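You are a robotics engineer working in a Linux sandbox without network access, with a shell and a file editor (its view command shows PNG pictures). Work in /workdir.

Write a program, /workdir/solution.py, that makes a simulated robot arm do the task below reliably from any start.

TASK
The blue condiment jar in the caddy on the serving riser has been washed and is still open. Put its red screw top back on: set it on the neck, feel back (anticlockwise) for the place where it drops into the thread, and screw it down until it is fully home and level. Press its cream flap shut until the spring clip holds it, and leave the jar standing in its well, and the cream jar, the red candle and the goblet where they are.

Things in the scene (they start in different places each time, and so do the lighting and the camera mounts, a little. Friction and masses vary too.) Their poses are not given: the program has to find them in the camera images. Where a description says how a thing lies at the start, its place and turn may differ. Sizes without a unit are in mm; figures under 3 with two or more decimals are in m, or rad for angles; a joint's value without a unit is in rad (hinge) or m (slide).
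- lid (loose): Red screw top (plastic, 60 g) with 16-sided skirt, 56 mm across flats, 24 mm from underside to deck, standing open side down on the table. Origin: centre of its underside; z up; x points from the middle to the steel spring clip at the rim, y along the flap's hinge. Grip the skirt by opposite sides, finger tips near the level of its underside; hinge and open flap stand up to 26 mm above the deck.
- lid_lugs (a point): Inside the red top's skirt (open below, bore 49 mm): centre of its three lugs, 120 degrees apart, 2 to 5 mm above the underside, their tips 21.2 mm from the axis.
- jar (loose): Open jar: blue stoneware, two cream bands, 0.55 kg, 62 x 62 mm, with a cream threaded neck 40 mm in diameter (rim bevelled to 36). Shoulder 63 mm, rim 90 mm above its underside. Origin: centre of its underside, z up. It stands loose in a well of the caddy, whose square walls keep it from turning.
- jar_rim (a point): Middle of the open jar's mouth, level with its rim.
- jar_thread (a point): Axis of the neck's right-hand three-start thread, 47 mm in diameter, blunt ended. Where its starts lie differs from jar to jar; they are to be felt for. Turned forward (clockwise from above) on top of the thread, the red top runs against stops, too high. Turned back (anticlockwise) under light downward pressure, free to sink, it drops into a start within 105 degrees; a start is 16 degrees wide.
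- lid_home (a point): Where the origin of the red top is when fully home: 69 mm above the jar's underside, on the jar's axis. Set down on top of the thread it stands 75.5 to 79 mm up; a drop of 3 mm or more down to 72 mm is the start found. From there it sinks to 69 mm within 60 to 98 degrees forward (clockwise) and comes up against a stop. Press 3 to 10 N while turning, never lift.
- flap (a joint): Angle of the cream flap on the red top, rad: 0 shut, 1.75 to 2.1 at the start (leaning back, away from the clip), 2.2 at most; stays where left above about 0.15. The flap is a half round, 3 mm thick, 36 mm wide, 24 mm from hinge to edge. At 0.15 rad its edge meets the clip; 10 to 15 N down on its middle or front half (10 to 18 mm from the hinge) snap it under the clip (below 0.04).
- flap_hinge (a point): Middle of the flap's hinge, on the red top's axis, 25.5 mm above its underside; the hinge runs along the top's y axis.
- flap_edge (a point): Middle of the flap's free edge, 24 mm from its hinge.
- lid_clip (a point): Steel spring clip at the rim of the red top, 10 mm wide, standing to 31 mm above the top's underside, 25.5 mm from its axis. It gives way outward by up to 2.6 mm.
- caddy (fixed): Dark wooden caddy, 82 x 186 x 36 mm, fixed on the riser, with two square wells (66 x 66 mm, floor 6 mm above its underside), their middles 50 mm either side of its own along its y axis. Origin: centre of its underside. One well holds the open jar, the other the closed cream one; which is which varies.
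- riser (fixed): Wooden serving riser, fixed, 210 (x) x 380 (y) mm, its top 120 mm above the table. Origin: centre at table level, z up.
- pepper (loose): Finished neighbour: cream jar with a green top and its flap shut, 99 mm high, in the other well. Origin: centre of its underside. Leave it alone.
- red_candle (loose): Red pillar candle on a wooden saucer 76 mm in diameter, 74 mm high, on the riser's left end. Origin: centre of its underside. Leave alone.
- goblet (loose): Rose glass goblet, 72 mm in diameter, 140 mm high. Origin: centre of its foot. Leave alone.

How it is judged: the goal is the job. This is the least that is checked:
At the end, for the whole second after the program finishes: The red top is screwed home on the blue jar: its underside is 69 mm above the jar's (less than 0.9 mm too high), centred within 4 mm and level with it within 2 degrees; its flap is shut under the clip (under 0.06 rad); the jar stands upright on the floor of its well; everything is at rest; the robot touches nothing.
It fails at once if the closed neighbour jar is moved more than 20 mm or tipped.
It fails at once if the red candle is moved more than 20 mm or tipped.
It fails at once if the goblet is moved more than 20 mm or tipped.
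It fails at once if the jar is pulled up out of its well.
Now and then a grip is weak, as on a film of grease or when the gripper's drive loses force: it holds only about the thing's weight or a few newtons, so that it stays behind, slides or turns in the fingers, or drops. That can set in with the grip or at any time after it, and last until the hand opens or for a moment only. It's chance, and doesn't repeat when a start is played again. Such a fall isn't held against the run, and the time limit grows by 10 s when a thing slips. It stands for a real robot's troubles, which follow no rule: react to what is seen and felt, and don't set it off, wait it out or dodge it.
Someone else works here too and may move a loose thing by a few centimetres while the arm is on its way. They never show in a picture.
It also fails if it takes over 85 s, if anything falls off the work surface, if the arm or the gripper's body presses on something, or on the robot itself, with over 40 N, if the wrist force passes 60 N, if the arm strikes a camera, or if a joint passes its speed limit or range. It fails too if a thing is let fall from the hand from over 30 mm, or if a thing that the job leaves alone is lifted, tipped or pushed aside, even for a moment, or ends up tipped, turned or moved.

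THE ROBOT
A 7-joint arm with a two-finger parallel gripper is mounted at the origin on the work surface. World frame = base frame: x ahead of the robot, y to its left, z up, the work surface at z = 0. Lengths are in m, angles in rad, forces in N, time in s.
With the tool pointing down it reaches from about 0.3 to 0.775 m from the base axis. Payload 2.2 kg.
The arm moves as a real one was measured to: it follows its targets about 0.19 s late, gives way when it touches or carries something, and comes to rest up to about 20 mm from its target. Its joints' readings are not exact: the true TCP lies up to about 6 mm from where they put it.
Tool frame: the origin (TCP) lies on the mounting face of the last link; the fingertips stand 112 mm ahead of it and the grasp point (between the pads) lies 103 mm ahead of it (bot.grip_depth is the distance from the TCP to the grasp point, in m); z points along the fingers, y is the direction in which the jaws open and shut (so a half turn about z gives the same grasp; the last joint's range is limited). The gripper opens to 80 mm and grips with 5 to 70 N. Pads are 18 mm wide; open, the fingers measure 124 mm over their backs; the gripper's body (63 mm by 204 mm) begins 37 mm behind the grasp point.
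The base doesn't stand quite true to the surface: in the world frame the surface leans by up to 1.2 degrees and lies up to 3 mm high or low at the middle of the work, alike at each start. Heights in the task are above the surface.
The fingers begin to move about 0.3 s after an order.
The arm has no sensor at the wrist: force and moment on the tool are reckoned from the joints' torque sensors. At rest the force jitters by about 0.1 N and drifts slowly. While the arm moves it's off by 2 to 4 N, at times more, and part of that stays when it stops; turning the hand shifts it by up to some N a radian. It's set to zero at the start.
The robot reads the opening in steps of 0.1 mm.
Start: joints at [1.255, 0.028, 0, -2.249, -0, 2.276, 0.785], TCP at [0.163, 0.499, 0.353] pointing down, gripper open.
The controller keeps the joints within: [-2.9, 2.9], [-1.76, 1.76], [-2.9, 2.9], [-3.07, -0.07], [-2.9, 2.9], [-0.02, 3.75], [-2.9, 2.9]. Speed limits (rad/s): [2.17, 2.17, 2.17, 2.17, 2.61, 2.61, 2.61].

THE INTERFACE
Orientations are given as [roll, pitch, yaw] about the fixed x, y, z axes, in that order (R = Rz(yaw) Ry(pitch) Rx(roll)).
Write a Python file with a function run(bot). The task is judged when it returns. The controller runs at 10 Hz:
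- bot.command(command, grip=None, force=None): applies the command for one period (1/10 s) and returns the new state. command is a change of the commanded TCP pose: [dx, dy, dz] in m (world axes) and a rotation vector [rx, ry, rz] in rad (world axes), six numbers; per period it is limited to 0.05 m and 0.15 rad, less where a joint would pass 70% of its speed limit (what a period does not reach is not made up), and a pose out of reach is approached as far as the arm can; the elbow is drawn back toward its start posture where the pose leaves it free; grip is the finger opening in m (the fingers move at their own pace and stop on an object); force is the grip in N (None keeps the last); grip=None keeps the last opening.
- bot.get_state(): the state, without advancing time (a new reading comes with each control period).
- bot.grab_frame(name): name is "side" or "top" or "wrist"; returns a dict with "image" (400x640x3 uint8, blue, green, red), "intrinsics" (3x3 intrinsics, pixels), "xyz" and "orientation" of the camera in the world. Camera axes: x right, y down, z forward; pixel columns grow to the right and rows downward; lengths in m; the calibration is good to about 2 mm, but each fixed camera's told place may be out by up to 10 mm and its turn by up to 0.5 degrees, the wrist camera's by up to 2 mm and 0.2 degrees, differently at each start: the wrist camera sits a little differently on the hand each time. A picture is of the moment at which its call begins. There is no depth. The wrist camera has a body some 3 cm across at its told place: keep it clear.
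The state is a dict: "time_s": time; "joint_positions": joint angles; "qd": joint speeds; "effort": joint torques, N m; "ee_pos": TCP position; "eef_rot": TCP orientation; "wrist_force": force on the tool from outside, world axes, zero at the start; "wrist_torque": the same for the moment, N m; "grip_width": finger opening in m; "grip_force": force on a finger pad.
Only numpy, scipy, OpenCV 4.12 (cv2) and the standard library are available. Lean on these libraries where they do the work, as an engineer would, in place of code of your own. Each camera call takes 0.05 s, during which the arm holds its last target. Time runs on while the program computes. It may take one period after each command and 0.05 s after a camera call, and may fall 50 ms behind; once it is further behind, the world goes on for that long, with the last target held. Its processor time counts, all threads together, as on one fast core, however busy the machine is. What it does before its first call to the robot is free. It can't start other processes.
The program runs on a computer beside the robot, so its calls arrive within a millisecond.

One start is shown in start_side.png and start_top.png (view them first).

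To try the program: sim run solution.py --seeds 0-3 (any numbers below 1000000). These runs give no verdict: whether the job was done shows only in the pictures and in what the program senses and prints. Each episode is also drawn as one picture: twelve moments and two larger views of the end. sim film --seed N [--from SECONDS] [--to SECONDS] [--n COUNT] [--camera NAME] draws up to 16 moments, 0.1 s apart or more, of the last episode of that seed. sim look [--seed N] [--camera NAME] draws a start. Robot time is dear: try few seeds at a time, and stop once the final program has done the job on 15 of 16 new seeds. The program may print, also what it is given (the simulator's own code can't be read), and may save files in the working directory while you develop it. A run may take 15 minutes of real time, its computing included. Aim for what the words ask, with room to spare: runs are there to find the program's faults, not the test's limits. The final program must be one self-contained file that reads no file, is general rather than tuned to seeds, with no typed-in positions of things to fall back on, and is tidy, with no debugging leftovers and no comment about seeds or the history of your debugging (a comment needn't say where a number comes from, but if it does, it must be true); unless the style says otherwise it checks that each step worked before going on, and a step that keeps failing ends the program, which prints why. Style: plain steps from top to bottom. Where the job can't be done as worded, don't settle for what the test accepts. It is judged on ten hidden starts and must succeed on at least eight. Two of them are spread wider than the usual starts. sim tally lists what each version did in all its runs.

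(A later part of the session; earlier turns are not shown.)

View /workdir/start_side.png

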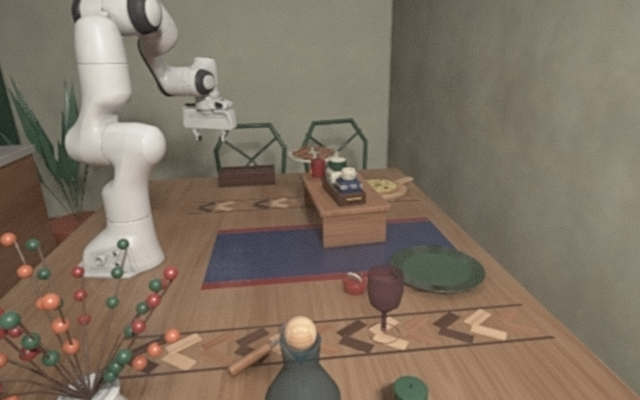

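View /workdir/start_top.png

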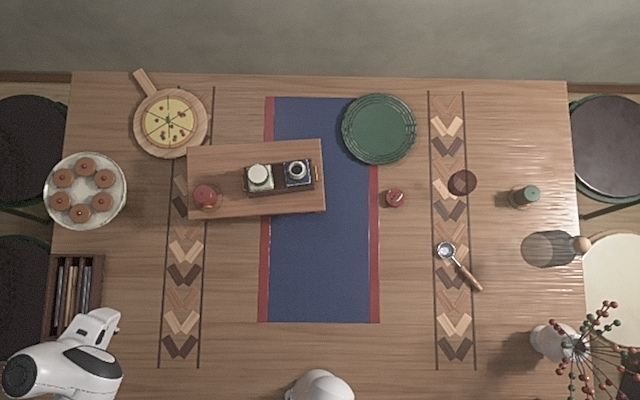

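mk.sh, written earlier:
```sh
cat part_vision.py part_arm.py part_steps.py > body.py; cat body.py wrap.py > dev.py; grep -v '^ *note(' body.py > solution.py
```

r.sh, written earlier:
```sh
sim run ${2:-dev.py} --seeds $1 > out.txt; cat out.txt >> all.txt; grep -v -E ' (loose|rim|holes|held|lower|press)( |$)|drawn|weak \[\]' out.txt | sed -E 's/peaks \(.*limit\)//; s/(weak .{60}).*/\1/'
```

```bash
cd /workdir && cat part_vision.py
```

```bash
cd /workdir && cat part_arm.py && cat mk.sh r.sh wrap.py t5.py t4.py
```

```bash
cd /workdir && cat part_steps.py; sim tally
```

```text
"""Screw the red top onto the blue jar and press its flap shut.

Lengths are in m, angles in rad and forces in N. A pose of the top is the array
[x, y, z, yaw, flap angle, tilt about x, tilt about y], with x, y, z the centre of its underside.
"""
import cv2
import numpy as np
from scipy import ndimage, optimize
from scipy.spatial.transform import Rotation

MM, DEG = 1e-3, np.pi / 180
UP = np.array([0.0, 0.0, 1.0])

RISER_HALF, RISER_TOP = np.array([105, 190]) * MM, 120 * MM
RIM = 90 * MM                              # above the jar's underside
RIM_LEVEL = RISER_TOP + 6 * MM + RIM       # above the table
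DECK, HINGE = 24 * MM, 25.5 * MM           # above the top's underside
FINGER_LENGTH = 112 * MM


class Failure(Exception):
    """A step cannot be done; the message says why."""


def turn2(angle):
    return np.array([[np.cos(angle), -np.sin(angle)], [np.sin(angle), np.cos(angle)]])


def wrap(angle):
    return (angle + np.pi) % (2 * np.pi) - np.pi


def azimuth(point):
    return np.arctan2(point[1], point[0])


def circle(radius, z, angles):
    return np.c_[radius * np.cos(angles), radius * np.sin(angles), np.full(len(angles), z)]


def tilt(xy):
    return Rotation.from_rotvec([xy[0], xy[1], 0])


# ---------------------------------------------------------------- pictures

class View:
    """A picture and the pose of the camera that took it."""

    def __init__(self, frame, xyz=None, rot=None):
        self.image, self.matrix = frame["image"], np.asarray(frame["intrinsics"])
        self.xyz = np.asarray(frame["xyz"]) if xyz is None else xyz
        self.rot = (Rotation.from_euler("xyz", frame["orientation"]) if rot is None else rot).as_matrix()

    def project(self, points):
        uvw = (points - self.xyz) @ self.rot @ self.matrix.T
        return uvw[..., :2] / uvw[..., 2:]

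    def at_height(self, pixel, z):
        ray = self.rot @ np.linalg.solve(self.matrix, [*pixel, 1])
        return self.xyz + ray * (z - self.xyz[2]) / ray[2]

    def sample(self, image, xy, z):
        uv = self.project(np.dstack([xy, np.full(xy.shape[:2], z)]))
        return cv2.remap(image, uv.astype(np.float32), None, cv2.INTER_LINEAR, borderMode=cv2.BORDER_REPLICATE)


class Plan:
    """The overhead picture redrawn to scale, for things at height z within the arm's reach."""
    CELL = 3 * MM

    def __init__(self, view, z):
        self.view, self.z = view, z
        self.xy = np.dstack(np.mgrid[0.2:0.85:self.CELL, -0.66:0.6:self.CELL])
        colour = cv2.GaussianBlur(view.sample(view.image, self.xy, z).astype(np.float32), (0, 0), 0.8)
        b, g, r = cv2.split(np.log(colour + 4))
        self.light, self.red, self.blue = g, r - g, b - g

    def mean(self, image, inner, outer):
        """Mean of the image over a ring round each cell."""
        n = int(outer / self.CELL) + 1
        radius = np.hypot(*np.mgrid[-n:n + 1, -n:n + 1]) * self.CELL
        kernel = ((radius >= inner) & (radius <= outer)).astype(np.float32)
        return cv2.filter2D(image, -1, kernel / kernel.sum())

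    def morph(self, image, operation, diameter):
        n = round(diameter / self.CELL) | 1
        return cv2.morphologyEx(image, operation, cv2.getStructuringElement(cv2.MORPH_ELLIPSE, (n, n)))

    def distance(self, point):
        """Distance of each cell from where a point in space shows in this plan."""
        shown = self.view.at_height(self.view.project(point), self.z)
        return np.linalg.norm(self.xy - shown[:2], axis=2)

    def best(self, score, allowed):
        score = np.where(allowed, score, -np.inf)
        cell = np.unravel_index(score.argmax(), score.shape)
        return np.r_[self.xy[cell], self.z], score[cell]


def find_jars(view):
    """The open jar (a cream ring round a dark mouth) and its neighbour (a cream disc)."""
    plan = Plan(view, RIM_LEVEL)
    darker = np.maximum(plan.mean(plan.light, 0, 11 * MM), plan.mean(plan.light, 27 * MM, 32 * MM))
    jar, score = plan.best(plan.mean(plan.light, 16 * MM, 22 * MM) - darker, plan.mean(plan.red, 0, 30 * MM) < 0.15)
    if score < 0.25:
        raise Failure("the open jar is not to be seen")
    cream = plan.mean(plan.light - 2 * np.abs(plan.red), 0, 22 * MM) - 0.3 * plan.mean(plan.light, 26 * MM, 50 * MM)
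    return jar, plan.best(cream, np.abs(plan.distance(jar) - 100 * MM) < 12 * MM)[0]


def find_riser(view, jar, neighbour):
    """Centre and yaw of the rectangle round the caddy that has the strongest edges."""
    along = (jar - neighbour)[:2] * np.sign(jar[1] - neighbour[1])
    caddy_yaw = np.arctan2(-along[0], along[1])
    middle = (jar + neighbour)[:2] / 2 + turn2(caddy_yaw) @ [0, 60 * MM]
    b, g, r = cv2.split(cv2.GaussianBlur(np.log(view.image.astype(np.float32) + 4), (0, 0), 0.7))
    colour = np.dstack([g, 3 * (r - g), 3 * (b - g)])
    nx, ny = np.round(RISER_HALF / Plan.CELL).astype(int)
    grid = np.dstack(np.mgrid[-nx - 15:nx + 16, -ny - 17:ny + 18]) * Plan.CELL
    fits = []
    for yaw in caddy_yaw + np.arange(-15, 15.1, 1.5) * DEG:
        xy = middle + grid @ turn2(yaw).T
        patch = view.sample(colour, xy, RISER_TOP)
        ex, ey = (np.minimum(np.linalg.norm(np.gradient(patch, axis=k), axis=2), 0.08) for k in (0, 1))
        sides = cv2.blur(ex - ey / 2, (2 * ny + 1, 1))[:, ny:-ny]
        ends = cv2.blur(ey - ex / 2, (1, 2 * nx + 1))[nx:-nx]
        score = sides[:-2 * nx] + sides[2 * nx:] + ends[:, :-2 * ny] + ends[:, 2 * ny:]
        i, j = np.unravel_index(score.argmax(), score.shape)
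        fits.append((score[i, j], xy[i + nx, j + ny], yaw))
    return max(fits, key=lambda fit: fit[0])[1:]


def find_candle(view, riser):
    plan = Plan(view, RISER_TOP + 65 * MM)
    x, y = np.moveaxis((plan.xy - riser[0]) @ turn2(riser[1]), 2, 0)
    left_end = (np.abs(x) < RISER_HALF[0]) & (y > RISER_HALF[1] / 3) & (y < RISER_HALF[1] + 10 * MM)
    return plan.best(plan.mean(np.minimum(plan.red, 0.6), 0, 24 * MM), left_end)[0]


def find_lid(view, candle):
    """The top: a red disc, wider than the runner's stripes, with a streak in it."""
    plan = Plan(view, DECK)
    filled = plan.morph(plan.red, cv2.MORPH_CLOSE, 27 * MM)
    body = plan.morph(filled, cv2.MORPH_OPEN, 45 * MM)
    score = (plan.mean(body, 0, 24 * MM) - plan.mean(np.maximum(body, 0.28), 36 * MM, 45 * MM)
             + plan.mean(filled - plan.red, 0, 18 * MM).clip(0, 0.1))
    lid, score = plan.best(score, plan.distance(candle) > 60 * MM)
    if score < 0.05:
        raise Failure("the red top is not to be seen")
    poses = [np.r_[lid - DECK * UP, yaw, 1.9, 0, 0] for yaw in np.arange(0, 360, 20) * DEG]
    return search_lid(view, poses, 12 * MM)[0][0][:3]


def find_goblet(view, others):
    """The goblet: a dark rose disc that is none of the other things."""
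    plan = Plan(view, 110 * MM)
    rose = np.minimum(plan.red + 1.5 * plan.blue, plan.red - 0.1).clip(-0.1, 0.25)
    rose = plan.morph(rose, cv2.MORPH_OPEN, 45 * MM)
    score = plan.mean(rose, 0, 33 * MM) - plan.mean(rose, 42 * MM, 55 * MM)
    score += 0.1 * (plan.mean(plan.light, 42 * MM, 55 * MM) - plan.mean(plan.light, 0, 33 * MM)).clip(-1, 0.5)
    return plan.best(score, np.all([plan.distance(other) > 50 * MM for other in others], axis=0))[0]


def find_tableware(view):
    """Outlines and heights of the green and the steel things: a plate, a tall candle, a strainer."""
    plan = Plan(view, 15 * MM)
    green = (plan.red < -0.03) & (plan.blue < -0.01)
    steel = (np.abs(plan.red) < 0.07) & (plan.blue > -0.03) & (plan.blue < 0.15)
    things = []
    for mask in (green, steel):
        blobs = plan.morph(mask.astype(np.uint8), cv2.MORPH_OPEN, 21 * MM)
        for contour in cv2.findContours(blobs, cv2.RETR_EXTERNAL, cv2.CHAIN_APPROX_SIMPLE)[0]:
            outline = plan.xy[contour[:, 0, 1], contour[:, 0, 0]]
            if mask is green and np.ptp(outline, axis=0).max() < 130 * MM:
                footprint = view.xyz[:2] + (outline - view.xyz[:2]) * (1 - 0.1 / view.xyz[2])
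                things.append((np.vstack([outline, footprint]), 150 * MM))
            else:
                things.append((outline, 24 * MM))
    return things


# ---------------------------------------------------------------- models fitted to wrist pictures

LAST_ROW = 376    # below it the wrist camera sees the hand's own body


def find_edges(feature, points, normals, reach):
    """Where the feature rises fastest along each normal, within `reach` pixels, and how fast."""
    steps = np.arange(-reach, reach + 0.1, 0.25)
    lines = (points[:, None] + steps[:, None] * normals[:, None]).astype(np.float32)
    slope = 4 * ndimage.gaussian_filter1d(cv2.remap(feature, lines, None, cv2.INTER_LINEAR), 3, order=1, mode="nearest")
    best = (slope * np.exp(-0.5 * (steps / reach) ** 2)).argmax(axis=1)
    return points + normals * steps[best, None], slope[np.arange(len(best)), best]


def outside(outline, points, margin):
    hull = cv2.convexHull(outline.astype(np.float32))
    return np.array([cv2.pointPolygonTest(hull, tuple(point), True) < -margin for point in points])


# Arcs of the neck: radius, height above the rim, middle (0 faces the camera), half span, +1 if lighter outward.
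NECK_ARCS = [(15.8 * MM, 0, 0, 1.0, 1), (15.8 * MM, -22 * MM, np.pi, 0.9, 1),
             (19 * MM, -0.5 * MM, np.pi, 1.0, -1), (23.5 * MM, -20 * MM, 0, 1.2, -1)]


def neck_edges(view, rim, search, cover=None):
    """Match the neck's arcs to the picture: (points from the rim's centre, pixels, normals)."""
    facing = azimuth(view.xyz - rim)
    points, lighter = (np.vstack([circle(radius + sign * step, z, facing + middle + np.linspace(-span, span, 25))
                                  for radius, z, middle, span, sign in NECK_ARCS]) for step in (0, MM))
    pixels = view.project(rim + points)
    normals = view.project(rim + lighter) - pixels
    normals /= np.linalg.norm(normals, axis=1, keepdims=True)
    if cover is not None:
        seen = outside(cover, pixels, 5)
        points, pixels, normals = points[seen], pixels[seen], normals[seen]
    light = view.image[..., 1].astype(np.float32)
    smooth = cv2.GaussianBlur(light, (0, 0), 1.5)
    gradient = np.dstack(np.gradient(smooth)[::-1])
    shifts = np.dstack(np.mgrid[-search:search + 1, -search:search + 1]).reshape(-1, 2)
    slopes = cv2.remap(gradient, (pixels + shifts[:, None]).astype(np.float32), None, cv2.INTER_LINEAR)
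    pixels = pixels + shifts[(slopes * normals).sum(axis=2).clip(-10, 10).sum(axis=1).argmax()]
    return points, find_edges(light, pixels, normals, 4)[0], normals


def neck_errors(view, rim, edges):
    points, pixels, normals = edges
    return ((view.project(rim + points) - pixels) * normals).sum(axis=1)


def locate_rim(view, guess, search, cover=None):
    """The rim's centre at the height of the guess, and the share of edge points that agree."""
    rim = guess.copy()
    if cover is not None and not outside(cover, view.project(rim + circle(12 * MM, 0, [azimuth(view.xyz - rim)])), 0)[0]:
        return rim, 0.0
    for reach in (search, 2):
        edges = neck_edges(view, rim, reach, cover)
        fit = optimize.least_squares(lambda xy: neck_errors(view, np.r_[xy, rim[2]], edges), rim[:2],
                                     loss="soft_l1", x_scale=MM)
        rim[:2] = fit.x
    return rim, np.mean(np.abs(fit.fun) < 2)


# The top as convex parts, in its own frame: skirt, six shaker holes, flap, clip.
SKIRT = np.vstack([circle(28 * MM / np.cos(np.pi / 16), z, (np.arange(16) + 0.5) * np.pi / 8) for z in (0, DECK)])
HOLES = np.vstack([circle(2 * MM, DECK, np.arange(6) * np.pi / 3) + [x * MM, y * MM, 0]
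                   for x, y in [(8, -10), (8, 0), (8, 10), (16, -7), (16, 0), (16, 7)]])
FLAP = np.array([(x, side * y, z) for x, y in [(0, 18), (15.9, 18), (21.6, 11.5), (24.1, 4)]
                 for side in (-1, 1) for z in (-1.5, 1.5)]) * MM
CLIP = np.array([(x, y, z) for x in (23, 27) for y in (-5, 5) for z in (24, 31)]) * MM
PARTS = np.split(np.arange(92), np.cumsum([32, 6, 6, 6, 6, 6, 6, 16]))
SKIRT_PART, FLAP_PART, CLIP_PART = 0, 7, 8


def lid_rotation(pose):
    return tilt(pose[5:]) * Rotation.from_rotvec(pose[3] * UP)


def lid_pixels(view, pose):
    flap = Rotation.from_rotvec([0, -pose[4], 0]).apply(FLAP) + HINGE * UP
    return view.project(lid_rotation(pose).apply(np.vstack([SKIRT, HOLES, flap, CLIP])) + pose[:3])


def outlines(pixels):
    return [part[cv2.convexHull(pixels[part].astype(np.float32), returnPoints=False)[:, 0]] for part in PARTS]


def redness(view):
    """Positive on the top, about zero on wood in light or shade, negative on cream, grey and blue."""
    return view.image[..., 2] - np.float32(1.35) * view.image[..., 1]


def search_lid(view, poses, reach):
    """Slide each pose's drawing over the picture by up to `reach`; the best pose and its score."""
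    deck = poses[0][:3] + DECK * UP
    centre, per_metre = view.project(deck), view.matrix[0, 0] / np.linalg.norm(deck - view.xyz)
    zoom = min(1.0, 1200 / per_metre)
    half, slide = int(55 * MM * per_metre * zoom), int(reach * per_metre * zoom) + 1
    red = np.tanh((redness(view) - 12) / 15)
    red[LAST_ROW:] = 0
    patch = cv2.warpAffine(cv2.GaussianBlur(red, (0, 0), 0.5 / zoom), np.c_[zoom * np.eye(2), half + slide - zoom * centre],
                           (2 * (half + slide) + 1,) * 2)
    matches = []
    for pose in poses:
        pixels = (lid_pixels(view, pose) - centre) * zoom + half
        parts = np.zeros((2 * half + 1,) * 2, np.uint8)
        for outline, label in zip(outlines(pixels), [1] + [2] * 6 + [3, 3]):
            cv2.fillConvexPoly(parts, np.round(pixels[outline] * 16).astype(np.int32), label, shift=4)
        parts[(cv2.dilate(parts, np.ones((7, 7))) > 0) & (parts == 0)] = 4
        template = np.float32([0, 1, -4, -1.5, -0.7])[parts]
        _, score, _, at = cv2.minMaxLoc(cv2.matchTemplate(patch, template / np.abs(template).sum(), cv2.TM_CCORR))
        shift = view.at_height(centre + (np.array(at) - slide) / zoom, deck[2]) - deck
        matches.append((np.r_[pose[:3] + shift, pose[3:]], score))
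    return sorted(matches, key=lambda match: -match[1])


def fit_lid(view, guess, spread):
    """Fit the top's outlines to the picture; the pose and the share of edge points that agree."""
    red, pose = redness(view), guess
    for reach in (8, 5, 3, 2.5):
        pixels = lid_pixels(view, pose)
        hulls = outlines(pixels)
        samples = [(part, a, b, (k + 0.5) / n) for part, hull in enumerate(hulls[:CLIP_PART])
                   for a, b in zip(hull, np.roll(hull, -1))
                   for n in [round(np.linalg.norm(pixels[a] - pixels[b]) / 4 + 0.2)] for k in range(n)]
        part, a, b, share = map(np.array, zip(*samples))

        def on_edges(corners):
            return corners[a] + (corners[b] - corners[a]) * share[:, None]

        def errors(trial):
            return ((on_edges(lid_pixels(view, trial)) - found) * normals).sum(axis=1)

        points = on_edges(pixels)
        normals = (pixels[b] - pixels[a]) @ turn2(np.pi / 2)
        normals *= (np.where(part == SKIRT_PART, -1, 1) / np.linalg.norm(normals, axis=1))[:, None]
        seen = ((points[:, 1] < LAST_ROW) & outside(pixels[hulls[CLIP_PART]], points, 2)
                & ((part == FLAP_PART) | outside(pixels[hulls[FLAP_PART]], points, 2)))
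        if seen.sum() < 20:
            return pose, 0.0
        found, slope = find_edges(red, points, normals, reach)
        weight = seen * (slope / 8).clip(0, 1)
        soft = reach / 6    # pixels; larger errors count less and less
        pose = optimize.least_squares(lambda trial: np.r_[soft * np.arcsinh(errors(trial) / soft) * weight, (trial - guess) / spread],
                                      pose, x_scale=[MM] * 3 + [0.03] * 4, max_nfev=6).x
    return pose, np.mean(((np.abs(errors(pose)) < 1.2) & (weight > 0.2))[seen])


def holes_found(view, pose):
    """Positive if the shaker holes show where this pose would have them in sight, negative if they do not."""
    pixels = lid_pixels(view, pose)
    holes = pixels[np.array(PARTS[1:FLAP_PART])]
    centres = holes.mean(axis=1, keepdims=True)
    probes = np.hstack([centres, centres + 1.8 * (holes - centres)]).astype(np.float32)
    red = cv2.remap(redness(view), probes, None, cv2.INTER_LINEAR)
    contrast = (1 - red[:, 0] / np.median(red[:, 1:], axis=1).clip(10)).clip(0, 0.6)
    return np.sum((contrast - 0.22)[outside(pixels[PARTS[FLAP_PART]], centres[:, 0], 2)])
```

```text
# ---------------------------------------------------------------- the arm

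OPEN, GRIP_FORCE = 76 * MM, 50
YAW_RANGE = 2.4    # either side of mid_yaw; keeps the last joint clear of its limits


def hand_rotation(yaw, pitch=0.0):
    return Rotation.from_euler("xyz", [np.pi, pitch, yaw])


def mid_yaw(point):
    """The hand's yaw over a point with the last joint in the middle of its range."""
    return azimuth(point) + np.pi / 4


class Calibration:
    """Corrects the arm's readings so that z is square to the table.

    values: sideways drift per height (x, y), tilt of the hand (x, y) over `origin`,
    shift of the wrist camera on the hand (x, y).
    """

    def __init__(self, origin, values=np.zeros(6)):
        self.origin, self.drift, self.hand_tilt, self.camera_shift = origin, *np.reshape(values, (3, 2))

    def lean(self, position):
        """The hand's tilt: the wrist's part of it swings round with the arm, the table's part does not."""
        table = np.array([-self.drift[1], self.drift[0]])
        return tilt(turn2(azimuth(position) - azimuth(self.origin)) @ (self.hand_tilt + table) - table)

    def offset(self, position):
        return np.r_[self.drift * (position[2] - self.origin[2]), 0]

    def true_pose(self, state):
        position = np.asarray(state["ee_pos"])
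        return position - self.offset(position), self.lean(position) * Rotation.from_euler("xyz", state["eef_rot"])

    def as_read(self, position, rot):
        position = position + self.offset(position)
        return position, self.lean(position).inv() * rot

    def view(self, frame, state):
        to_hand = Rotation.from_euler("xyz", state["eef_rot"]).inv()
        mount = to_hand.apply(np.subtract(frame["xyz"], state["ee_pos"])) + [*self.camera_shift, 0]
        position, rot = self.true_pose(state)
        return View(frame, position + rot.apply(mount), rot * to_hand * Rotation.from_euler("xyz", frame["orientation"]))


class Arm:
    """Moves the point between the fingertips. A goal is [x, y, z, yaw, pitch].

    Joint friction leaves the arm millimetres off its target, so a PID loop trims the target.
    """
    P = np.array([0.45, 0.45, 0.7, 0.65, 0.65, 0.5])
    I = np.array([0.21, 0.21, 0.26, 0.43, 0.43, 0.35])
    D = np.repeat([0.45, 0.6], 3)
    ERROR_CAP = np.repeat([2.8 * MM, 0.7 * DEG], 3)
    TRIM_CAP = np.repeat([14 * MM, 3.5 * DEG], 3)
    ALL, PRESSING = np.ones(6), np.array([1, 1, 0, 1, 1, 0])

    def __init__(self, bot):
        self.bot, self.state = bot, bot.get_state()
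        self.sent = np.array(self.state["ee_pos"]), Rotation.from_euler("xyz", self.state["eef_rot"])
        self.trim, self.error, self.pad_forces = np.zeros(6), np.zeros(6), []
        self.goal = np.array([0, 0, 0, self.state["eef_rot"][2], 0])
        self.calibrate(Calibration(self.sent[0]))

    def calibrate(self, calibration):
        self.calibration = calibration
        self.read()
        self.stay(pitch=0.0)

    def stay(self, pitch=None):
        """Take the present place as the goal."""
        self.goal = np.r_[self.tip, self.yaw, self.goal[4] if pitch is None else pitch]
        self.past = np.tile(self.goal, (4, 1))

    def read(self):
        position, self.rot = self.calibration.true_pose(self.state)
        self.tip = position + self.rot.apply(FINGER_LENGTH * UP)
        self.yaw = self.goal[3] + wrap(azimuth(self.rot.apply([1, 0, 0])) - self.goal[3])
        self.width, self.push = self.state["grip_width"], self.state["wrist_force"][2]
        self.pad_forces = self.pad_forces[-2:] + [self.state["grip_force"]]

    def holds_skirt(self):
        return 50 * MM < self.width < 60 * MM

    def grip_is_weak(self):
        return max(self.pad_forces) < 0.8 * GRIP_FORCE

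    def expected(self):
        """Where a free arm would be now, as it follows its goals late."""
        expected = [0.26, 0.6, 0.14, 0] @ self.past
        expected[3] = self.past[:2, 3].mean()
        return expected

    def step(self, goal, axes=ALL, grip=None):
        """One control period towards the goal, with feedback on the given axes."""
        expected = self.expected()
        error = np.r_[expected[:3] - self.tip, (hand_rotation(*expected[3:]) * self.rot.inv()).as_rotvec()]
        error = error.clip(-self.ERROR_CAP, self.ERROR_CAP) * axes
        slow = np.linalg.norm(goal[:3] - expected[:3]) < 50 * MM
        self.trim = (self.trim + self.I * error if slow else 0.9 * self.trim).clip(-self.TRIM_CAP, self.TRIM_CAP)
        trim = self.trim + self.P * error + self.D * (error - self.error)
        self.error, self.goal, self.past = error, np.array(goal), np.vstack([self.past[1:], goal])
        rot = Rotation.from_rotvec(trim[3:]) * hand_rotation(*goal[3:])
        position, rot = self.calibration.as_read(goal[:3] + trim[:3] - rot.apply(FINGER_LENGTH * UP), rot)
        change = np.r_[position - self.sent[0], (rot * self.sent[1].inv()).as_rotvec()]
        for part, limit in ((change[:3], 0.048), (change[3:], 0.145)):    # the controller drops any excess
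            part *= limit / max(np.linalg.norm(part), limit)
        self.state = self.bot.command(change, grip, GRIP_FORCE)
        self.sent = self.sent[0] + change[:3], Rotation.from_rotvec(change[3:]) * self.sent[1]
        self.read()

    def path(self, tip, yaw=None, pitch=None, speed=0.35, grip=None):
        """Move along a straight line, yielding after each period."""
        start = self.goal
        change = np.r_[tip, start[3] if yaw is None else yaw, start[4] if pitch is None else pitch] - start
        turning = np.hypot(change[3] / 1.3, change[4] / 0.35)
        periods = int(15 * np.hypot(np.linalg.norm(change[:3]) / speed, turning)) + 2
        for share in np.arange(1, periods + 1) / periods:
            self.step(start + change * share ** 2 * (3 - 2 * share), grip=grip)
            yield

    def move(self, *target, **options):
        for _ in self.path(*target, **options):
            pass

    def move_guarded(self, *target, **options):
        """Move down, but stop and return False if the hand feels something or the arm is held up."""
        free = self.push
        for _ in self.path(*target, **options):
            if self.push - free > 7 or self.tip[2] - self.expected()[2] > 14 * MM:
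                self.stay()
                return False
        return True

    def settle(self, tolerance):
        """Hold the goal until the fingertips rest on it, for 2 s at most; whether they do."""
        for _ in range(20):
            before, turned = self.tip, self.yaw
            self.step(self.goal)
            askew = (hand_rotation(*self.goal[3:]) * self.rot.inv()).magnitude()
            still = np.linalg.norm(self.tip - before) < 0.7 * tolerance and abs(self.yaw - turned) < 0.5 * DEG
            if still and max(np.linalg.norm(self.tip - self.goal[:3]), 0.08 * askew) < tolerance:
                return True
        return False

    def fingers(self, width):
        """Order an opening and wait until the fingers stand still."""
        for period in range(25):
            before = self.width
            self.step(self.goal, 0 * self.ALL, width)
            if period >= 5 and abs(self.width - before) < 0.3 * MM:
                return

    def look(self):
        return self.calibration.view(self.bot.grab_frame("wrist"), self.state)


cat part_vision.py part_arm.py part_steps.py > body.py; cat body.py wrap.py > dev.py; grep -v '^ *note(' body.py > solution.py
sim run ${2:-dev.py} --seeds $1 > out.txt; cat out.txt >> all.txt; grep -v -E ' (loose|rim|holes|held|lower|press)( |$)|drawn|weak \[\]' out.txt | sed -E 's/peaks \(.*limit\)//; s/(weak .{60}).*/\1/'


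_run = run
_B=[]
def note(*a):
    b=_B[-1]; b.mark(a[0]); print('%5.1f'%b.st['time_s'],*[round(float(x),2) if isinstance(x,(float,np.floating)) else x for x in a])
class _Bot:
    def __init__(s, bot): s.b=bot; s.log=[]; s.frames=[]; s.marks=[]; s.grip_depth=bot.grip_depth; s.arm=None; s.st=bot.get_state()
    def get_state(s): return s.b.get_state()
    def mark(s,t): s.marks.append((s.st['time_s'],t))
    def command(s,c,g=None,f=None):
        s.st=s.b.command(c,g,f); a=s.arm
        if a is not None:
            p,r=a.calibration.true_pose(s.st)
            s.log.append(dict(s.st,goal=a.goal.copy(),exp=a.expected(),trim=a.trim.copy(),tip=p+r.apply(FINGER_LENGTH*UP),rot=r.as_rotvec(),c=np.array(c)))
        return s.st
    def grab_frame(s,n):
        f=s.b.grab_frame(n); c=s.arm.calibration if s.arm else None
        s.frames.append(dict(f,st=s.st,cam=n,cal=None if c is None else (c.origin,np.r_[c.drift,c.hand_tilt,c.camera_shift]))); return f
_init=Arm.__init__
def _i(s,bot): _init(s,bot); bot.arm=s
Arm.__init__=_i
def run(bot):
    import pickle,time,traceback
    np.set_printoptions(precision=2,suppress=True,linewidth=200)
    b=_Bot(bot); _B.append(b)
    try: _run(b)
    finally:
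        print('weak',[(round(l['time_s'],1),round(l['grip_force'])) for l in b.log if 52e-3<l['grip_width']<58e-3 and 0<l['grip_force']<42][:40])
        name='d/r_%d.pkl'%(int(abs(b.frames[0]['xyz'][0])*1e7)%100000); print('log',name)
        pickle.dump((b.log,b.frames,b.marks),open(name,'wb'))
from body import *
import body,pickle,sys,inspect
np.set_printoptions(precision=0,suppress=True)
f0=pickle.load(open('d/e0.pkl','rb'))['top']
class B:
    def grab_frame(s,n): return s.f
ob=Plan.best; R=[]
def best(s,score,allowed):
    p,v=ob(s,score,allowed); p2,v2=ob(s,score,allowed&(s.distance(p)>.07)); R.append((s.z,p,v,p2,v2)); return p,v
Plan.best=best; rows=[]
for s in range(102):
    b=B(); b.f=dict(f0,image=cv2.imread(f'looks/top{s}.png')); R.clear(); Scene(b); rows.append((s,R[0],R[3],R[4]))
for k,n in ((1,'jar'),(2,'lid'),(3,'goblet')):
    print(n)
    for r in sorted(rows,key=lambda r:r[k][2]-r[k][4])[:5]: print(r[0],r[k][1]*1e3,round(r[k][2],2),r[k][3]*1e3,round(r[k][4],2))
from body import *
import body,pickle,sys
np.set_printoptions(precision=0,suppress=True)
body.note=lambda *a:0
f0=pickle.load(open('d/e0.pkl','rb'))['top']
class B:
    def grab_frame(s,n): return s.f
ims=[]
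for s in range(30,102):
    b=B(); b.f=dict(f0,image=cv2.imread(f'looks/top{s}.png')); v=View(b.f); im=b.f['image'].copy()
    try:
        sc=Scene(b); yaw,pitch,room=choose_approach(sc.obstacles,sc.lid,None,mid_yaw(sc.jar)-.8)
        if pitch or room<.015 or np.hypot(*sc.jar[:2])>.7 or np.hypot(*sc.lid[:2])>.7: print(s,sc.jar*1e3,sc.lid*1e3,round(yaw/DEG),round(pitch/DEG),round(room/MM))
        for o,h in sc.obstacles[-6:]: cv2.polylines(im,[v.project(np.c_[o,np.full(len(o),h)]).round().astype(np.int32)],True,(255,255,255))
        cv2.circle(im,tuple(v.project(sc.lid+.02*UP).round().astype(int)),14,(0,255,0)); cv2.circle(im,tuple(v.project(sc.jar).round().astype(int)),3,(0,255,255),-1)
    except Failure as e: print(s,e)
    cv2.putText(im,str(s),(170,100),0,.5,(0,0,0)); ims.append(im[80:290,165:495])
for k in (0,1): cv2.imwrite(['m.png','m2.png'][k],np.vstack([np.hstack(ims[i:i+6]) for i in range(36*k,36*k+36,6)]))
```

```text
# ---------------------------------------------------------------- step 1: survey the table from above

class Scene:
    """What the overhead camera shows: the jar, the top and what the hand must keep clear of."""

    def __init__(self, bot, earlier=None):
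        view = View(bot.grab_frame("top"))
        if earlier is None:
            self.jar, self.neighbour = find_jars(view)
            self.riser = find_riser(view, self.jar, self.neighbour)
        else:
            self.jar, self.neighbour, self.riser = earlier.jar, earlier.neighbour, earlier.riser
        candle = find_candle(view, self.riser)
        self.lid = find_lid(view, candle)
        on_riser, on_neck = (view.at_height(view.project(self.lid + DECK * UP), z + DECK) - DECK * UP
                             for z in (RISER_TOP, RIM_LEVEL - 10 * MM))
        if np.linalg.norm(on_neck - self.jar) < 25 * MM:
            self.lid = on_neck
        elif np.all(np.abs((on_riser[:2] - self.riser[0]) @ turn2(self.riser[1])) < RISER_HALF - 5 * MM):
            self.lid = on_riser
        goblet = find_goblet(view, [candle, self.lid + DECK * UP, self.jar, self.neighbour])
        ring = circle(1, 0, np.arange(24) * np.pi / 12)[:, :2]
        square = np.array([[1, 1], [1, -1], [-1, -1], [-1, 1]])
        caddy = (square * [86 * MM, 36 * MM]) @ turn2(azimuth(self.jar - self.neighbour)).T
        self.obstacles = find_tableware(view) + [    # outline and height, the loose things with a margin
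            (self.riser[0] + (square * RISER_HALF) @ turn2(self.riser[1]).T, RISER_TOP),
            ((self.jar + self.neighbour)[:2] / 2 + caddy, RISER_TOP + 70 * MM),
            (self.jar[:2] + 26 * MM * ring, RIM_LEVEL),
            (self.neighbour[:2] + 33 * MM * ring, RIM_LEVEL + 14 * MM),
            (candle[:2] + 44 * MM * ring, RISER_TOP + 80 * MM),
            (goblet[:2] + 43 * MM * ring, 146 * MM)]


# ---------------------------------------------------------------- step 2: measure the jar and calibrate on it

LOOK_HEIGHT = 52 * MM    # of the fingertips over the rim


def measure_jar(arm, guess):
    """Look at the neck from three sides and two heights; calibrate the arm and return the rim's centre."""
    high = np.interp(np.hypot(*guess[:2]), [0.70, 0.78], [120 * MM, 85 * MM])
    rim, shots = guess, []
    for turn, height in [(1.7, high), (1.7, LOOK_HEIGHT), (0, LOOK_HEIGHT), (-1.7, LOOK_HEIGHT), (-1.7, high)]:
        arm.move(rim + height * UP, mid_yaw(guess) + turn)
        arm.settle(8 * MM)
        frame = arm.bot.grab_frame("wrist")
        view = arm.calibration.view(frame, arm.state)
        seen, agreement = locate_rim(view, rim, 45)
        note("rim", seen / MM, agreement)
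        if agreement < 0.5:
            raise Failure("the wrist camera does not find the jar's neck")
        rim = rim if shots else seen
        shots.append((frame, arm.state, neck_edges(view, seen, 2)))
    origin = rim + FINGER_LENGTH * UP

    def errors(values):
        calibration = Calibration(origin, values[3:])
        return np.concatenate([neck_errors(calibration.view(frame, state), values[:3], edges)
                               for frame, state, edges in shots])

    fit = optimize.least_squares(errors, np.r_[rim, np.zeros(6)], loss="soft_l1", f_scale=0.5,
                                 x_scale=[MM] * 3 + [0.01] * 4 + [MM] * 2)
    note("calib", fit.x[:3] / MM, fit.x[3:7] / DEG, fit.x[7:] / MM, np.mean(np.abs(fit.fun) < 1.5))
    if np.mean(np.abs(fit.fun) < 1.5) < 0.6:
        raise Failure("the pictures of the jar's neck do not agree with each other")
    arm.calibrate(Calibration(origin, fit.x[3:]))
    return fit.x[:3]


# ---------------------------------------------------------------- step 3: pick up the top

LEVEL = np.array([0.02, 0.02, 0.01, 0.5, 0.3, 0.001, 0.001])    # how far a fit may stray from its guess
AT_HEIGHT = np.array([0.02, 0.02, 1e-5, 0.5, 0.3, 0.001, 0.001])
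HELD = np.array([0.02, 0.02, 0.02, 0.5, 0.03, 0.0005, 0.0005])
LOOSE = np.array([0.02, 0.02, 0.02, 0.5, 0.03, 0.1, 0.1])
GOOD_FIT = 0.55
OPEN_FLAPS, LOW_FLAPS = (1.55, 1.8, 2.05), (0.08, 0.55, 1.0)
GRIP_HEIGHT, ABOVE_FLAP = 8 * MM, 64 * MM    # of the fingertips over the top's underside
CLEAR_HEIGHT = RIM_LEVEL + 32 * MM           # fingertips pass over everything


class Dropped(Exception):
    """The top has left the hand."""


def see_lid(arm, place, reach, spread=LEVEL, yaws=np.arange(0, 360, 10) * DEG, flap_sets=(OPEN_FLAPS, LOW_FLAPS)):
    """The pose of the top standing level within `reach` of a place, or None."""
    view = arm.look()
    for flaps in flap_sets:
        guess, score = search_lid(view, [np.r_[place, yaw, flap, 0, 0] for yaw in yaws for flap in flaps], reach)[0]
        pose, agreement = fit_lid(view, guess, spread)
        mirrored = np.r_[pose[:3], pose[3] + np.pi, np.pi - pose[4], pose[5:]]    # has the same outline
        note("holes", holes_found(view, pose), holes_found(view, mirrored))
        if mirrored[4] < 2.45 and holes_found(view, mirrored) > holes_found(view, pose):
            pose, agreement = fit_lid(view, mirrored, spread)
        note("see", pose[:3] / MM, pose[3:5] / DEG, score, agreement)
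        if agreement > GOOD_FIT and score > 0.3:
            return pose
    return None


def rim_of_box(x, y, up):
    """Points round a rectangle in the hand's frame, `up` from the fingertips (all in mm)."""
    corners = np.array([(x[0], -y), (x[1], -y), (x[1], y), (x[0], y), (x[0], -y)])
    points = np.vstack([np.linspace(a, b, int(np.linalg.norm(b - a) / 20) + 1, endpoint=False)
                        for a, b in zip(corners, corners[1:])])
    return np.c_[points, np.full(len(points), -up)] * MM


# Edges of the fingertips, the fingers, the gripper's body, the camera and the last link.
HAND = np.vstack([rim_of_box((-10, 10), 52, 0), rim_of_box((-12, 12), 60, 20), rim_of_box((-32, 32), 102, 44),
                  rim_of_box((-32, 32), 102, 105), rim_of_box((32, 90), 25, 72), rim_of_box((32, 90), 25, 112),
                  rim_of_box((-28, 28), 102, 140)] + [circle(46 * MM, -up * MM, np.arange(12) * np.pi / 6) for up in (112, 140)])
# The wrist's housing: a drum round the sixth joint's axis that stands out to the arm's left.
WRIST = np.vstack([circle(50 * MM, along * MM, np.arange(16) * np.pi / 8) for along in (-45, 0, 45, 90, 128)])


def arm_points(tip, yaws, pitch):
    """For each yaw: points on the hand and the wrist, and whether the wrist can take that posture.

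    A lean is first taken up by the elbow and then passed to the wrist, which swings round: both are drawn.
    """
    rot = Rotation.from_euler("xyz", [(np.pi, pitch, yaw) for yaw in yaws]).as_matrix()
    up = -rot[:, :, 2]
    upper_arm, forearm, elbow_offset, shoulder_height = 0.327, 0.393, 0.21, 0.333
    to_elbow, wrists = circle(-1, 0, [azimuth(tip)]), []
    for _ in range(7):
        axis = np.cross(to_elbow, up)
        kink = np.linalg.norm(axis, axis=1)
        axis /= kink[:, None]
        ahead = np.cross(axis, up)
        centre = tip + (FINGER_LENGTH + 0.107) * up - 0.088 * ahead
        wrists.append(centre[:, None] + WRIST @ np.stack([up, ahead, axis], axis=1))
        out, below = np.hypot(*centre[:, :2].T), shoulder_height - centre[:, 2]
        span = np.hypot(out, below)
        bend = np.arccos(((span ** 2 + forearm ** 2 - upper_arm ** 2) / (2 * span * forearm)).clip(-1, 1))
        slope = np.minimum(np.arctan2(below, out) + bend + elbow_offset, 85 * DEG)
        to_elbow = np.c_[-centre[:, :2] * (np.cos(slope) / out)[:, None], np.sin(slope)]
    swing = wrap(azimuth(ahead.T) - azimuth(tip))
    possible = (kink > 0.27) & (np.abs(swing) < 0.9) & (np.abs(mid_yaw(tip) - yaws + swing) < YAW_RANGE) & (span < 0.7)
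    return np.hstack([tip + HAND @ rot.transpose(0, 2, 1), wrists[0], wrists[-1]]), possible | (pitch == 0)


def choose_approach(obstacles, place, lid_yaw, liked):
    """Yaw and pitch of the hand at the place, and the room they leave.

    Room comes first, then an upright hand, fingers on two flats and a yaw near the liked one.
    """
    cell, half = 2 * MM, 150
    maps = []
    for outline, height in obstacles:
        if np.linalg.norm(outline - place[:2], axis=1).min() < 0.35 and height > place[2]:
            inside = np.zeros((2 * half,) * 2, np.uint8)
            cv2.fillConvexPoly(inside, cv2.convexHull(np.round((outline - place[:2]) / cell + half).astype(np.int32)), 1)
            to_inside, to_outside = (cv2.distanceTransform(mask, cv2.DIST_L2, 5) for mask in (1 - inside, inside))
            maps.append((cell * np.minimum(to_inside - to_outside, half), height))
    yaws = mid_yaw(place) + np.arange(-YAW_RANGE, YAW_RANGE, 2 * DEG)
    off_flats = 0 if lid_yaw is None else np.abs(wrap((yaws - lid_yaw) * 16)) / np.pi
    choices = []
    for pitch in np.array([0, -4, 4, -7, 7, -11, 11, -16, 16, -22, 22]) * DEG:
        points, possible = arm_points(place + GRIP_HEIGHT * UP, yaws, pitch)
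        cells = ((points[..., :2] - place[:2]) / cell + half).astype(np.float32)
        room = np.full(len(yaws), 25 * MM)
        for distance, height in maps:
            beside = cv2.remap(distance, cells, None, cv2.INTER_LINEAR, borderMode=cv2.BORDER_REPLICATE)
            above = points[..., 2] - height
            gap = np.hypot(beside.clip(0), above.clip(0)) + np.maximum(beside, above).clip(max=0)
            room = np.minimum(room, gap.min(axis=1))
        fuss = 5 * off_flats + 1.5 * np.abs(yaws - liked) + 8 * (pitch != 0) + 15 * abs(pitch)
        merit = np.where(possible, room + 2 * np.minimum(room, 12 * MM) - fuss * MM, -np.inf)
        best = merit.argmax()
        choices.append((merit[best], yaws[best], pitch, room[best]))
    note("approach", np.array(max(choices)[1:]) / [DEG, DEG, MM], "upright room", choices[0][3] / MM)
    return max(choices)[1:]


class Hold:
    """Where the top sits in the hand."""

    def __init__(self, arm, pose):
        self.offset, self.rot, self.flap = arm.rot.inv().apply(pose[:3] - arm.tip), arm.rot.inv() * lid_rotation(pose), pose[4]
        axis = self.rot.apply(UP)
        self.pitch = np.arctan2(-axis[0], -axis[2])    # of the hand, to bring the top level

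    def pose(self, arm, slide=0.0, swing=0.0):
        """The top's pose, were it to slide along the fingers and swing between the pads by so much."""
        pads, swung = -9 * MM * UP, Rotation.from_rotvec([0, swing, 0])
        rot = arm.rot * swung * self.rot
        level = Rotation.align_vectors([rot.apply(UP)], [UP])[0]
        place = arm.tip + arm.rot.apply(pads + swung.apply(self.offset + slide * UP - pads))
        return np.r_[place, (level.inv() * rot).as_rotvec()[2], self.flap, level.as_rotvec()[:2]]

    def differs(self, other):
        return np.linalg.norm(self.offset - other.offset) > 2.8 * MM or (self.rot.inv() * other.rot).magnitude() > 8 * DEG

    def blend(self, seen):
        """A later sighting of the hold: averaged in, or taken as it is if the top has moved."""
        if not seen.differs(self):
            seen.offset = (seen.offset + self.offset) / 2
        return seen

    def is_square(self):
        return abs(self.pitch) < 2.5 * DEG and abs(self.offset[0]) < 3 * MM and abs(self.offset[2] - GRIP_HEIGHT) < 5 * MM

    def seen_again(self, arm):
        """The hold as the wrist camera shows it now, or None if the top cannot be made out in the hand."""
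        if not arm.holds_skirt():
            return None
        view, expected = arm.look(), self.pose(arm)
        pose, agreement = fit_lid(view, expected, LOOSE)
        if agreement < 0.7:
            guesses = [self.pose(arm, slide * MM, swing * DEG) for slide in (-5, 0, 6, 12) for swing in range(-30, 31, 10)]
            guesses += [expected + [0, 0, 0, turn * DEG, 0, 0, 0] for turn in range(-120, 121, 8)]
            fits = [fit_lid(view, match[0], LOOSE) for match in search_lid(view, guesses, 6 * MM)[:3]]
            pose, agreement = max([(pose, agreement)] + fits, key=lambda fit: fit[1])
        note("loose", (pose - expected)[:3] / MM, (pose - expected)[3:] / DEG, agreement)
        if np.linalg.norm(pose[5:] - expected[5:]) < 3 * DEG:
            pose, agreement = fit_lid(view, np.r_[pose[:5], expected[5:]], HELD)
        hold = Hold(arm, pose)
        note("held", hold.offset / MM, wrap(pose[3] - arm.yaw) / DEG, hold.pitch / DEG, agreement, arm.width / MM)
        return hold if agreement > GOOD_FIT else None


def grasp(arm, pose, yaw, speed):
    """From above the flap, go down round the skirt and close; the hold, or None with the hand open."""
    for _ in range(3):
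        if not arm.move_guarded(pose[:3] + GRIP_HEIGHT * UP, yaw, speed=speed):
            return None
        arm.settle(1.2 * MM)
        pose, agreement = fit_lid(arm.look(), pose, HELD)
        miss = np.linalg.norm(pose[:3] + GRIP_HEIGHT * UP - arm.tip)
        note("grasp", pose[:3] / MM, pose[3] / DEG, agreement, miss / MM)
        if agreement < 0.4 or miss > 9 * MM:
            return None
        if miss < 2 * MM:
            break
    arm.fingers(0)
    hold = Hold(arm, pose).seen_again(arm)
    if hold is None:
        arm.fingers(OPEN)
    return hold


def lift(arm, hold, place):
    """Raise the top clear of everything; if the grip fails on the way, put it back, open and return False."""
    arm.move(arm.goal[:3] + 22 * MM * UP, speed=0.07)
    arm.settle(12 * MM)
    lifted = hold.seen_again(arm)
    if lifted and not lifted.differs(hold) and not arm.grip_is_weak():
        if not any(arm.grip_is_weak() for _ in arm.path(np.r_[arm.goal[:2], CLEAR_HEIGHT + 22 * MM])):
            return True
    print("The grip on the top is failing; taking it again.")
    if all(arm.holds_skirt() for _ in arm.path(np.r_[arm.goal[:2], place[2] + 30 * MM], speed=0.25)):
        arm.move_guarded(place + GRIP_HEIGHT * UP, speed=0.06)
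        arm.settle(3 * MM)
    arm.stay()
    arm.fingers(OPEN)
    return False


def pick_up(arm, scene, rim):
    """Find the top with the wrist camera, grip it and lift it; the hold."""
    shift = rim - scene.jar    # from the overhead camera's places to the arm's
    place = scene.lid + shift
    obstacles = [(outline + shift[:2], height + shift[2]) for outline, height in scene.obstacles]
    yaw = choose_approach(obstacles, place, None, mid_yaw(rim) - 0.8)[0]
    for attempt in range(4):
        arm.move(np.r_[place[:2], max(CLEAR_HEIGHT, place[2] + 0.15)], yaw, 0.0, grip=OPEN)
        arm.settle(8 * MM)
        pose = see_lid(arm, place, 80 * MM, spread=AT_HEIGHT)
        if pose is None:
            raise Dropped
        error = (pose[:3] - place)[:2]
        note("shift", shift / MM, "error", error / MM)
        if attempt == 0 and np.linalg.norm(error) < 14 * MM:    # not moved: the shift at table level is this much more
            obstacles = [(outline + error * (1 - height / rim[2]), height) for outline, height in obstacles]
        place = pose[:3]
        yaw, pitch, room = choose_approach(obstacles, place, pose[3], yaw)
        if room < -4 * MM:
            raise Failure("there is no room for the hand round the red top")
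        arm.move(np.r_[place[:2], arm.goal[2]], yaw, pitch)
        reached = arm.move_guarded(place + (ABOVE_FLAP + 5 * MM) * UP, speed=0.3 if room > 20 * MM else 0.13)
        for _ in range(2 if reached else 0):
            arm.settle(3 * MM)
            pose = see_lid(arm, place, 50 * MM)
            if pose is None or np.linalg.norm((pose[:3] - place)[:2]) > max(room / 2, 6 * MM):
                break
            hold = grasp(arm, pose, yaw, 0.09 if room > 10 * MM else 0.045)
            if hold and lift(arm, hold, pose[:3]):
                return hold
            arm.move(np.r_[arm.goal[:2], place[2] + ABOVE_FLAP], speed=0.15)
        arm.move(np.r_[arm.goal[:2], max(CLEAR_HEIGHT, arm.goal[2])])
    raise Failure("the red top could not be gripped")


# ---------------------------------------------------------------- step 4: set it on the neck

def carry(arm, *target, **options):
    for _ in arm.path(*target, **options):
        if not arm.holds_skirt():
            raise Dropped


def set_on_neck(arm, hold, rim):
    """Carry the top over and lower it until it rests on the thread; the press that keeps it there."""
    yaw = mid_yaw(rim) if abs(arm.goal[4]) < 8 * DEG else azimuth(rim) - np.sign(arm.goal[4]) * np.pi / 2
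    for _ in range(3):
        carry(arm, rim + LOOK_HEIGHT * UP, yaw)
        arm.settle(2 * MM)
        hold = hold.blend(hold.seen_again(arm) or hold)
        if abs(arm.goal[4]) < 8 * DEG:    # seen as in step 2, the neck shows whether the jar has shifted in its well
            view = arm.look()
            centre, agreement = locate_rim(view, rim, 12, lid_pixels(view, hold.pose(arm)))
            note("rim2", (centre - rim) / MM, agreement)
            rim = centre if agreement > 0.6 else rim
        pitch = 0.0 if abs(hold.pitch) < 2.5 * DEG else hold.pitch
        carry(arm, rim + 6 * MM * UP - hand_rotation(yaw, pitch).apply(hold.offset), pitch=pitch, speed=0.07)
        arm.settle(1 * MM)
        note("lower")
        pushes = [arm.push]
        while arm.push - np.median(pushes[:6]) < 3.5 and len(pushes) < 25:
            arm.step(arm.goal - [0, 0, 1.6 * MM, 0, 0])
            pushes.append(arm.push)
            if not arm.holds_skirt():
                raise Dropped
        press = Press(arm, hold, rim, np.median(pushes[:6]))
        slipped = press.slipped()
        note("touch", press.height() / MM, press.free, slipped)
        if press.height() < 84.5 * MM:
            return grip_afresh(press) if slipped or not hold.is_square() else press
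        print("The top caught on the rim; setting it down again.")
        hold = press.hold
        arm.stay()
    raise Failure("the red top does not go over the neck")


# ---------------------------------------------------------------- step 5: find the thread and screw it home

# Heights of the top's underside over the jar's as the cameras give them, which is about 1.5 mm too high.
IN_START = 75.2 * MM    # between the top of the thread and the floor of a start
NEAR_HOME = 72.0 * MM   # between the floor of a start and home


class Press:
    """Keeps the top on the jar's axis under 3 to 10 N, free to rise and sink, while the hand turns."""

    def __init__(self, arm, hold, rim, free):
        self.arm, self.hold, self.rim, self.free = arm, hold, rim, free
        self.axis = hold.pose(arm)[:3]
        self.lead = 7 * MM    # of the goal below the fingertips; the arm's springiness makes the force of it
        arm.trim[5] -= np.clip(arm.trim[5], -1.5 * DEG, 1.5 * DEG)    # the last joint's friction, which would bias its lag
        arm.stay()

    def height(self):
        return self.hold.pose(self.arm)[2] - self.rim[2] + RIM

    def step(self, yaw):
        arm = self.arm
        force = arm.push - self.free
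        self.lead = np.clip(self.lead + 0.5 * MM * (np.clip(force, 4.5, 7) - force), 0, 18 * MM)
        self.axis += 0.1 * (self.hold.pose(arm)[:3] - self.axis)    # gives way sideways to the jar in its well
        tip = self.axis - hand_rotation(arm.yaw, arm.goal[4]).apply(self.hold.offset)
        arm.step(np.r_[tip[:2], arm.tip[2] - self.lead, yaw, arm.goal[4]], arm.PRESSING)

    def turn(self, rate, angle, until_below=0.0):
        """Turn by up to `angle`; says what ended it: "sunk", "stop", "weak" or "free"."""
        arm, way = self.arm, np.sign(rate)
        end = np.clip(arm.yaw + way * angle, mid_yaw(self.rim) - YAW_RANGE, mid_yaw(self.rim) + YAW_RANGE)
        while way * (end - arm.yaw) > 0:
            if self.height() < until_below:
                return "sunk"
            self.step(arm.goal[3] + rate / 10)
            if arm.grip_is_weak():
                return "weak"
            if way * (arm.expected()[3] - arm.yaw) > 3 * DEG:    # about 1 N m
                return "stop"
        return "free"

    def slipped(self):
        """Stop turning and check that the top still sits firmly in the hand as it did."""
        yaw = self.arm.yaw
        for _ in range(4):
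            self.step(yaw)
        seen = self.hold.seen_again(self.arm)
        moved = seen is None or seen.differs(self.hold)
        if moved and seen:
            self.hold = seen
        return moved or self.arm.grip_is_weak()


def let_go(arm, place):
    """Open the hand on the jar and rise above the flap."""
    arm.stay()
    arm.fingers(OPEN)
    if arm.width < OPEN - 6 * MM:
        raise Failure("the fingers do not open")
    arm.move(place + ABOVE_FLAP * UP, speed=0.15)


def see_lid_on_jar(arm, place, **options):
    for _ in range(2):
        arm.settle(3 * MM)
        pose = see_lid(arm, place, 12 * MM, **options)
        if pose is not None:
            return pose
        arm.move(arm.goal[:3] + 15 * MM * UP, speed=0.1)
    raise Failure("the red top is not to be seen level on the jar")


def grip_afresh(press):
    """Leave the top on the neck and take it again, square, with the wrist in the middle of its range."""
    arm, rim = press.arm, press.rim
    place = rim + (75 * MM - RIM) * UP
    for _ in range(3):
        print("Gripping the top afresh on the jar.")
        let_go(arm, place)
        arm.move(arm.goal[:3], mid_yaw(rim), 0.0)
        pose = see_lid_on_jar(arm, place)
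        hold = grasp(arm, pose, mid_yaw(rim) + wrap((pose[3] - mid_yaw(rim)) * 16) / 16, 0.09)
        if hold:
            press = Press(arm, hold, rim, press.free)
            if not press.slipped():
                return press
    raise Failure("the red top could not be gripped on the jar")


def screw_home(press):
    """Feel back for a thread start, then turn forward to the stop; the top's pose at home."""
    in_start, in_thread = IN_START, False
    for _ in range(5):
        if not in_thread:
            note("back", press.height() / MM)
            ended = press.turn(32 * DEG, 130 * DEG, in_start)
            slipped = press.slipped()
            note("dropped", ended, press.height() / MM, press.arm.yaw / DEG, slipped)
            if slipped or ended in ("weak", "free"):
                press = grip_afresh(press)
                continue
            in_thread = True
        start = press.height()
        ended = press.turn(-35 * DEG, 45 * DEG) if start > NEAR_HOME else "free"
        if ended == "free":
            ended = press.turn(-22 * DEG, 85 * DEG)
        slipped = press.slipped()
        note("forward", ended, press.height() / MM, press.arm.yaw / DEG, slipped)
        if slipped or ended != "stop":
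            press = grip_afresh(press)
        elif press.height() < NEAR_HOME or press.height() < min(start - 2 * MM, NEAR_HOME + 1.5 * MM):
            return press.hold.pose(press.arm)
        else:
            print("The top came up against a stop too high; feeling back again.")
            in_start, in_thread = min(IN_START, press.height() - 1.5 * MM), False
    raise Failure("the red top does not screw home")


# ---------------------------------------------------------------- step 6: shut the flap

def press_flap(arm, pose, pitch):
    """Sweep the flap over with the closed fingertips and press it down; whether it was felt to snap."""

    def over(x, z):
        return pose[:3] + lid_rotation(pose).apply([x * MM, 0, z * MM])

    behind = -32 if pose[4] > 0.5 else 7
    arm.move(over(behind, 62), pitch=pitch, speed=0.07, grip=0)
    arm.fingers(0)
    arm.move(over(behind, 39), speed=0.1)
    arm.settle(4 * MM)
    arm.move(over(7, 38), speed=0.06)    # the fingertips' leading edge is now 16 mm from the hinge
    arm.settle(1.5 * MM)
    free, on_clip = arm.push, None
    note("press")
    while arm.push - free < 19 and arm.tip[2] - arm.goal[2] < 60 * MM:
        arm.step(arm.goal - [0, 0, (2 if arm.push - free < 3 else 3.5) * MM, 0, 0], arm.PRESSING)
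        if on_clip is None and arm.push - free > 6:
            on_clip = arm.tip[2]
    arm.step(arm.goal, arm.PRESSING)
    snapped = on_clip is not None and on_clip - arm.tip[2] > 2 * MM
    note("pressed", (arm.tip - over(7, 0)) / MM, ((on_clip or 0) - arm.tip[2]) / MM)
    for z in np.linspace(arm.goal[2], arm.tip[2], 5)[1:]:
        arm.step(np.r_[arm.goal[:2], z, arm.goal[3:]], arm.PRESSING)
    arm.stay()
    arm.move(over(0, 58), pitch=0.0, speed=0.1, grip=OPEN)
    arm.fingers(OPEN)
    return snapped


def shut_flap(arm, pose):
    """Let go of the top, then press its flap until the camera shows it under the clip."""
    let_go(arm, pose[:3])
    middle = mid_yaw(pose)
    yaws = middle + wrap(pose[3] - middle) + np.array([-np.pi, 0, np.pi])
    arm.move(arm.goal[:3], min(yaws[np.abs(yaws - middle) < YAW_RANGE], key=lambda yaw: abs(yaw - arm.yaw)))

    def look():
        return see_lid_on_jar(arm, pose[:3], yaws=pose[3] + np.arange(-30, 31, 10) * DEG,
                              flap_sets=[LOW_FLAPS + OPEN_FLAPS], spread=AT_HEIGHT)

    pose = look()
    for _ in range(3):
        snapped = press_flap(arm, pose, 8 * DEG * np.cos(arm.yaw - pose[3]))    # tipped onto the leading edge
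        pose = look()
        note("flap", pose[4] / DEG, snapped)
        if pose[4] < (0.14 if snapped else 0.09):    # resting on the clip it stands at 0.15
            return
        print("The flap is not under its clip; pressing again.")
    raise Failure("the flap does not stay under its clip")


# ---------------------------------------------------------------- the job

def do_job(bot):
    arm = Arm(bot)
    aside = arm.goal.copy()
    scene = Scene(bot)
    rim = measure_jar(arm, scene.jar)
    for _ in range(3):
        try:
            hold = pick_up(arm, scene, rim)
            press = set_on_neck(arm, hold, rim)
            break
        except Dropped:
            print("Lost the top; moving aside to look for it.")
            arm.stay()
            arm.move(np.r_[arm.goal[:2], max(arm.goal[2], CLEAR_HEIGHT + 30 * MM)], grip=OPEN)
            arm.move(np.r_[aside[:2], arm.goal[2]], aside[3], 0.0, speed=0.45)
            scene = Scene(bot, scene)
    else:
        raise Failure("the red top was lost three times, or does not lie open side down")
    pose = screw_home(press)
    shut_flap(arm, pose)


def run(bot):
    try:
        do_job(bot)
        print("Done: the top is screwed home and its flap is shut.")
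    except Failure as failure:
        print("Stopped:", failure)
version 1, e0.py: 1 runs, on seeds 0; peak wrist force 0 N, highest fall 0 mm, largest shift of a thing to be left alone 0 mm
version 2, e1.py: 1 runs, on seeds 5; peak wrist force 1 N, highest fall 0 mm, largest shift of a thing to be left alone 0 mm
version 3, dev.py: 1 runs, on seeds 5; peak wrist force 20 N, highest fall 0 mm, largest shift of a thing to be left alone 0 mm
version 4, dev.py: 3 runs, on seeds 1,25,27; peak wrist force 21 N, highest fall 0 mm, largest shift of a thing to be left alone 1 mm
version 5, dev.py: 3 runs, on seeds 14,25,27; peak wrist force 25 N, highest fall 0 mm, largest shift of a thing to be left alone 0 mm
version 6, dev.py: 4 runs, on seeds 100-103; peak wrist force 22 N, highest fall 0 mm, largest shift of a thing to be left alone 0 mm
The program as it stands hasn't run.
```

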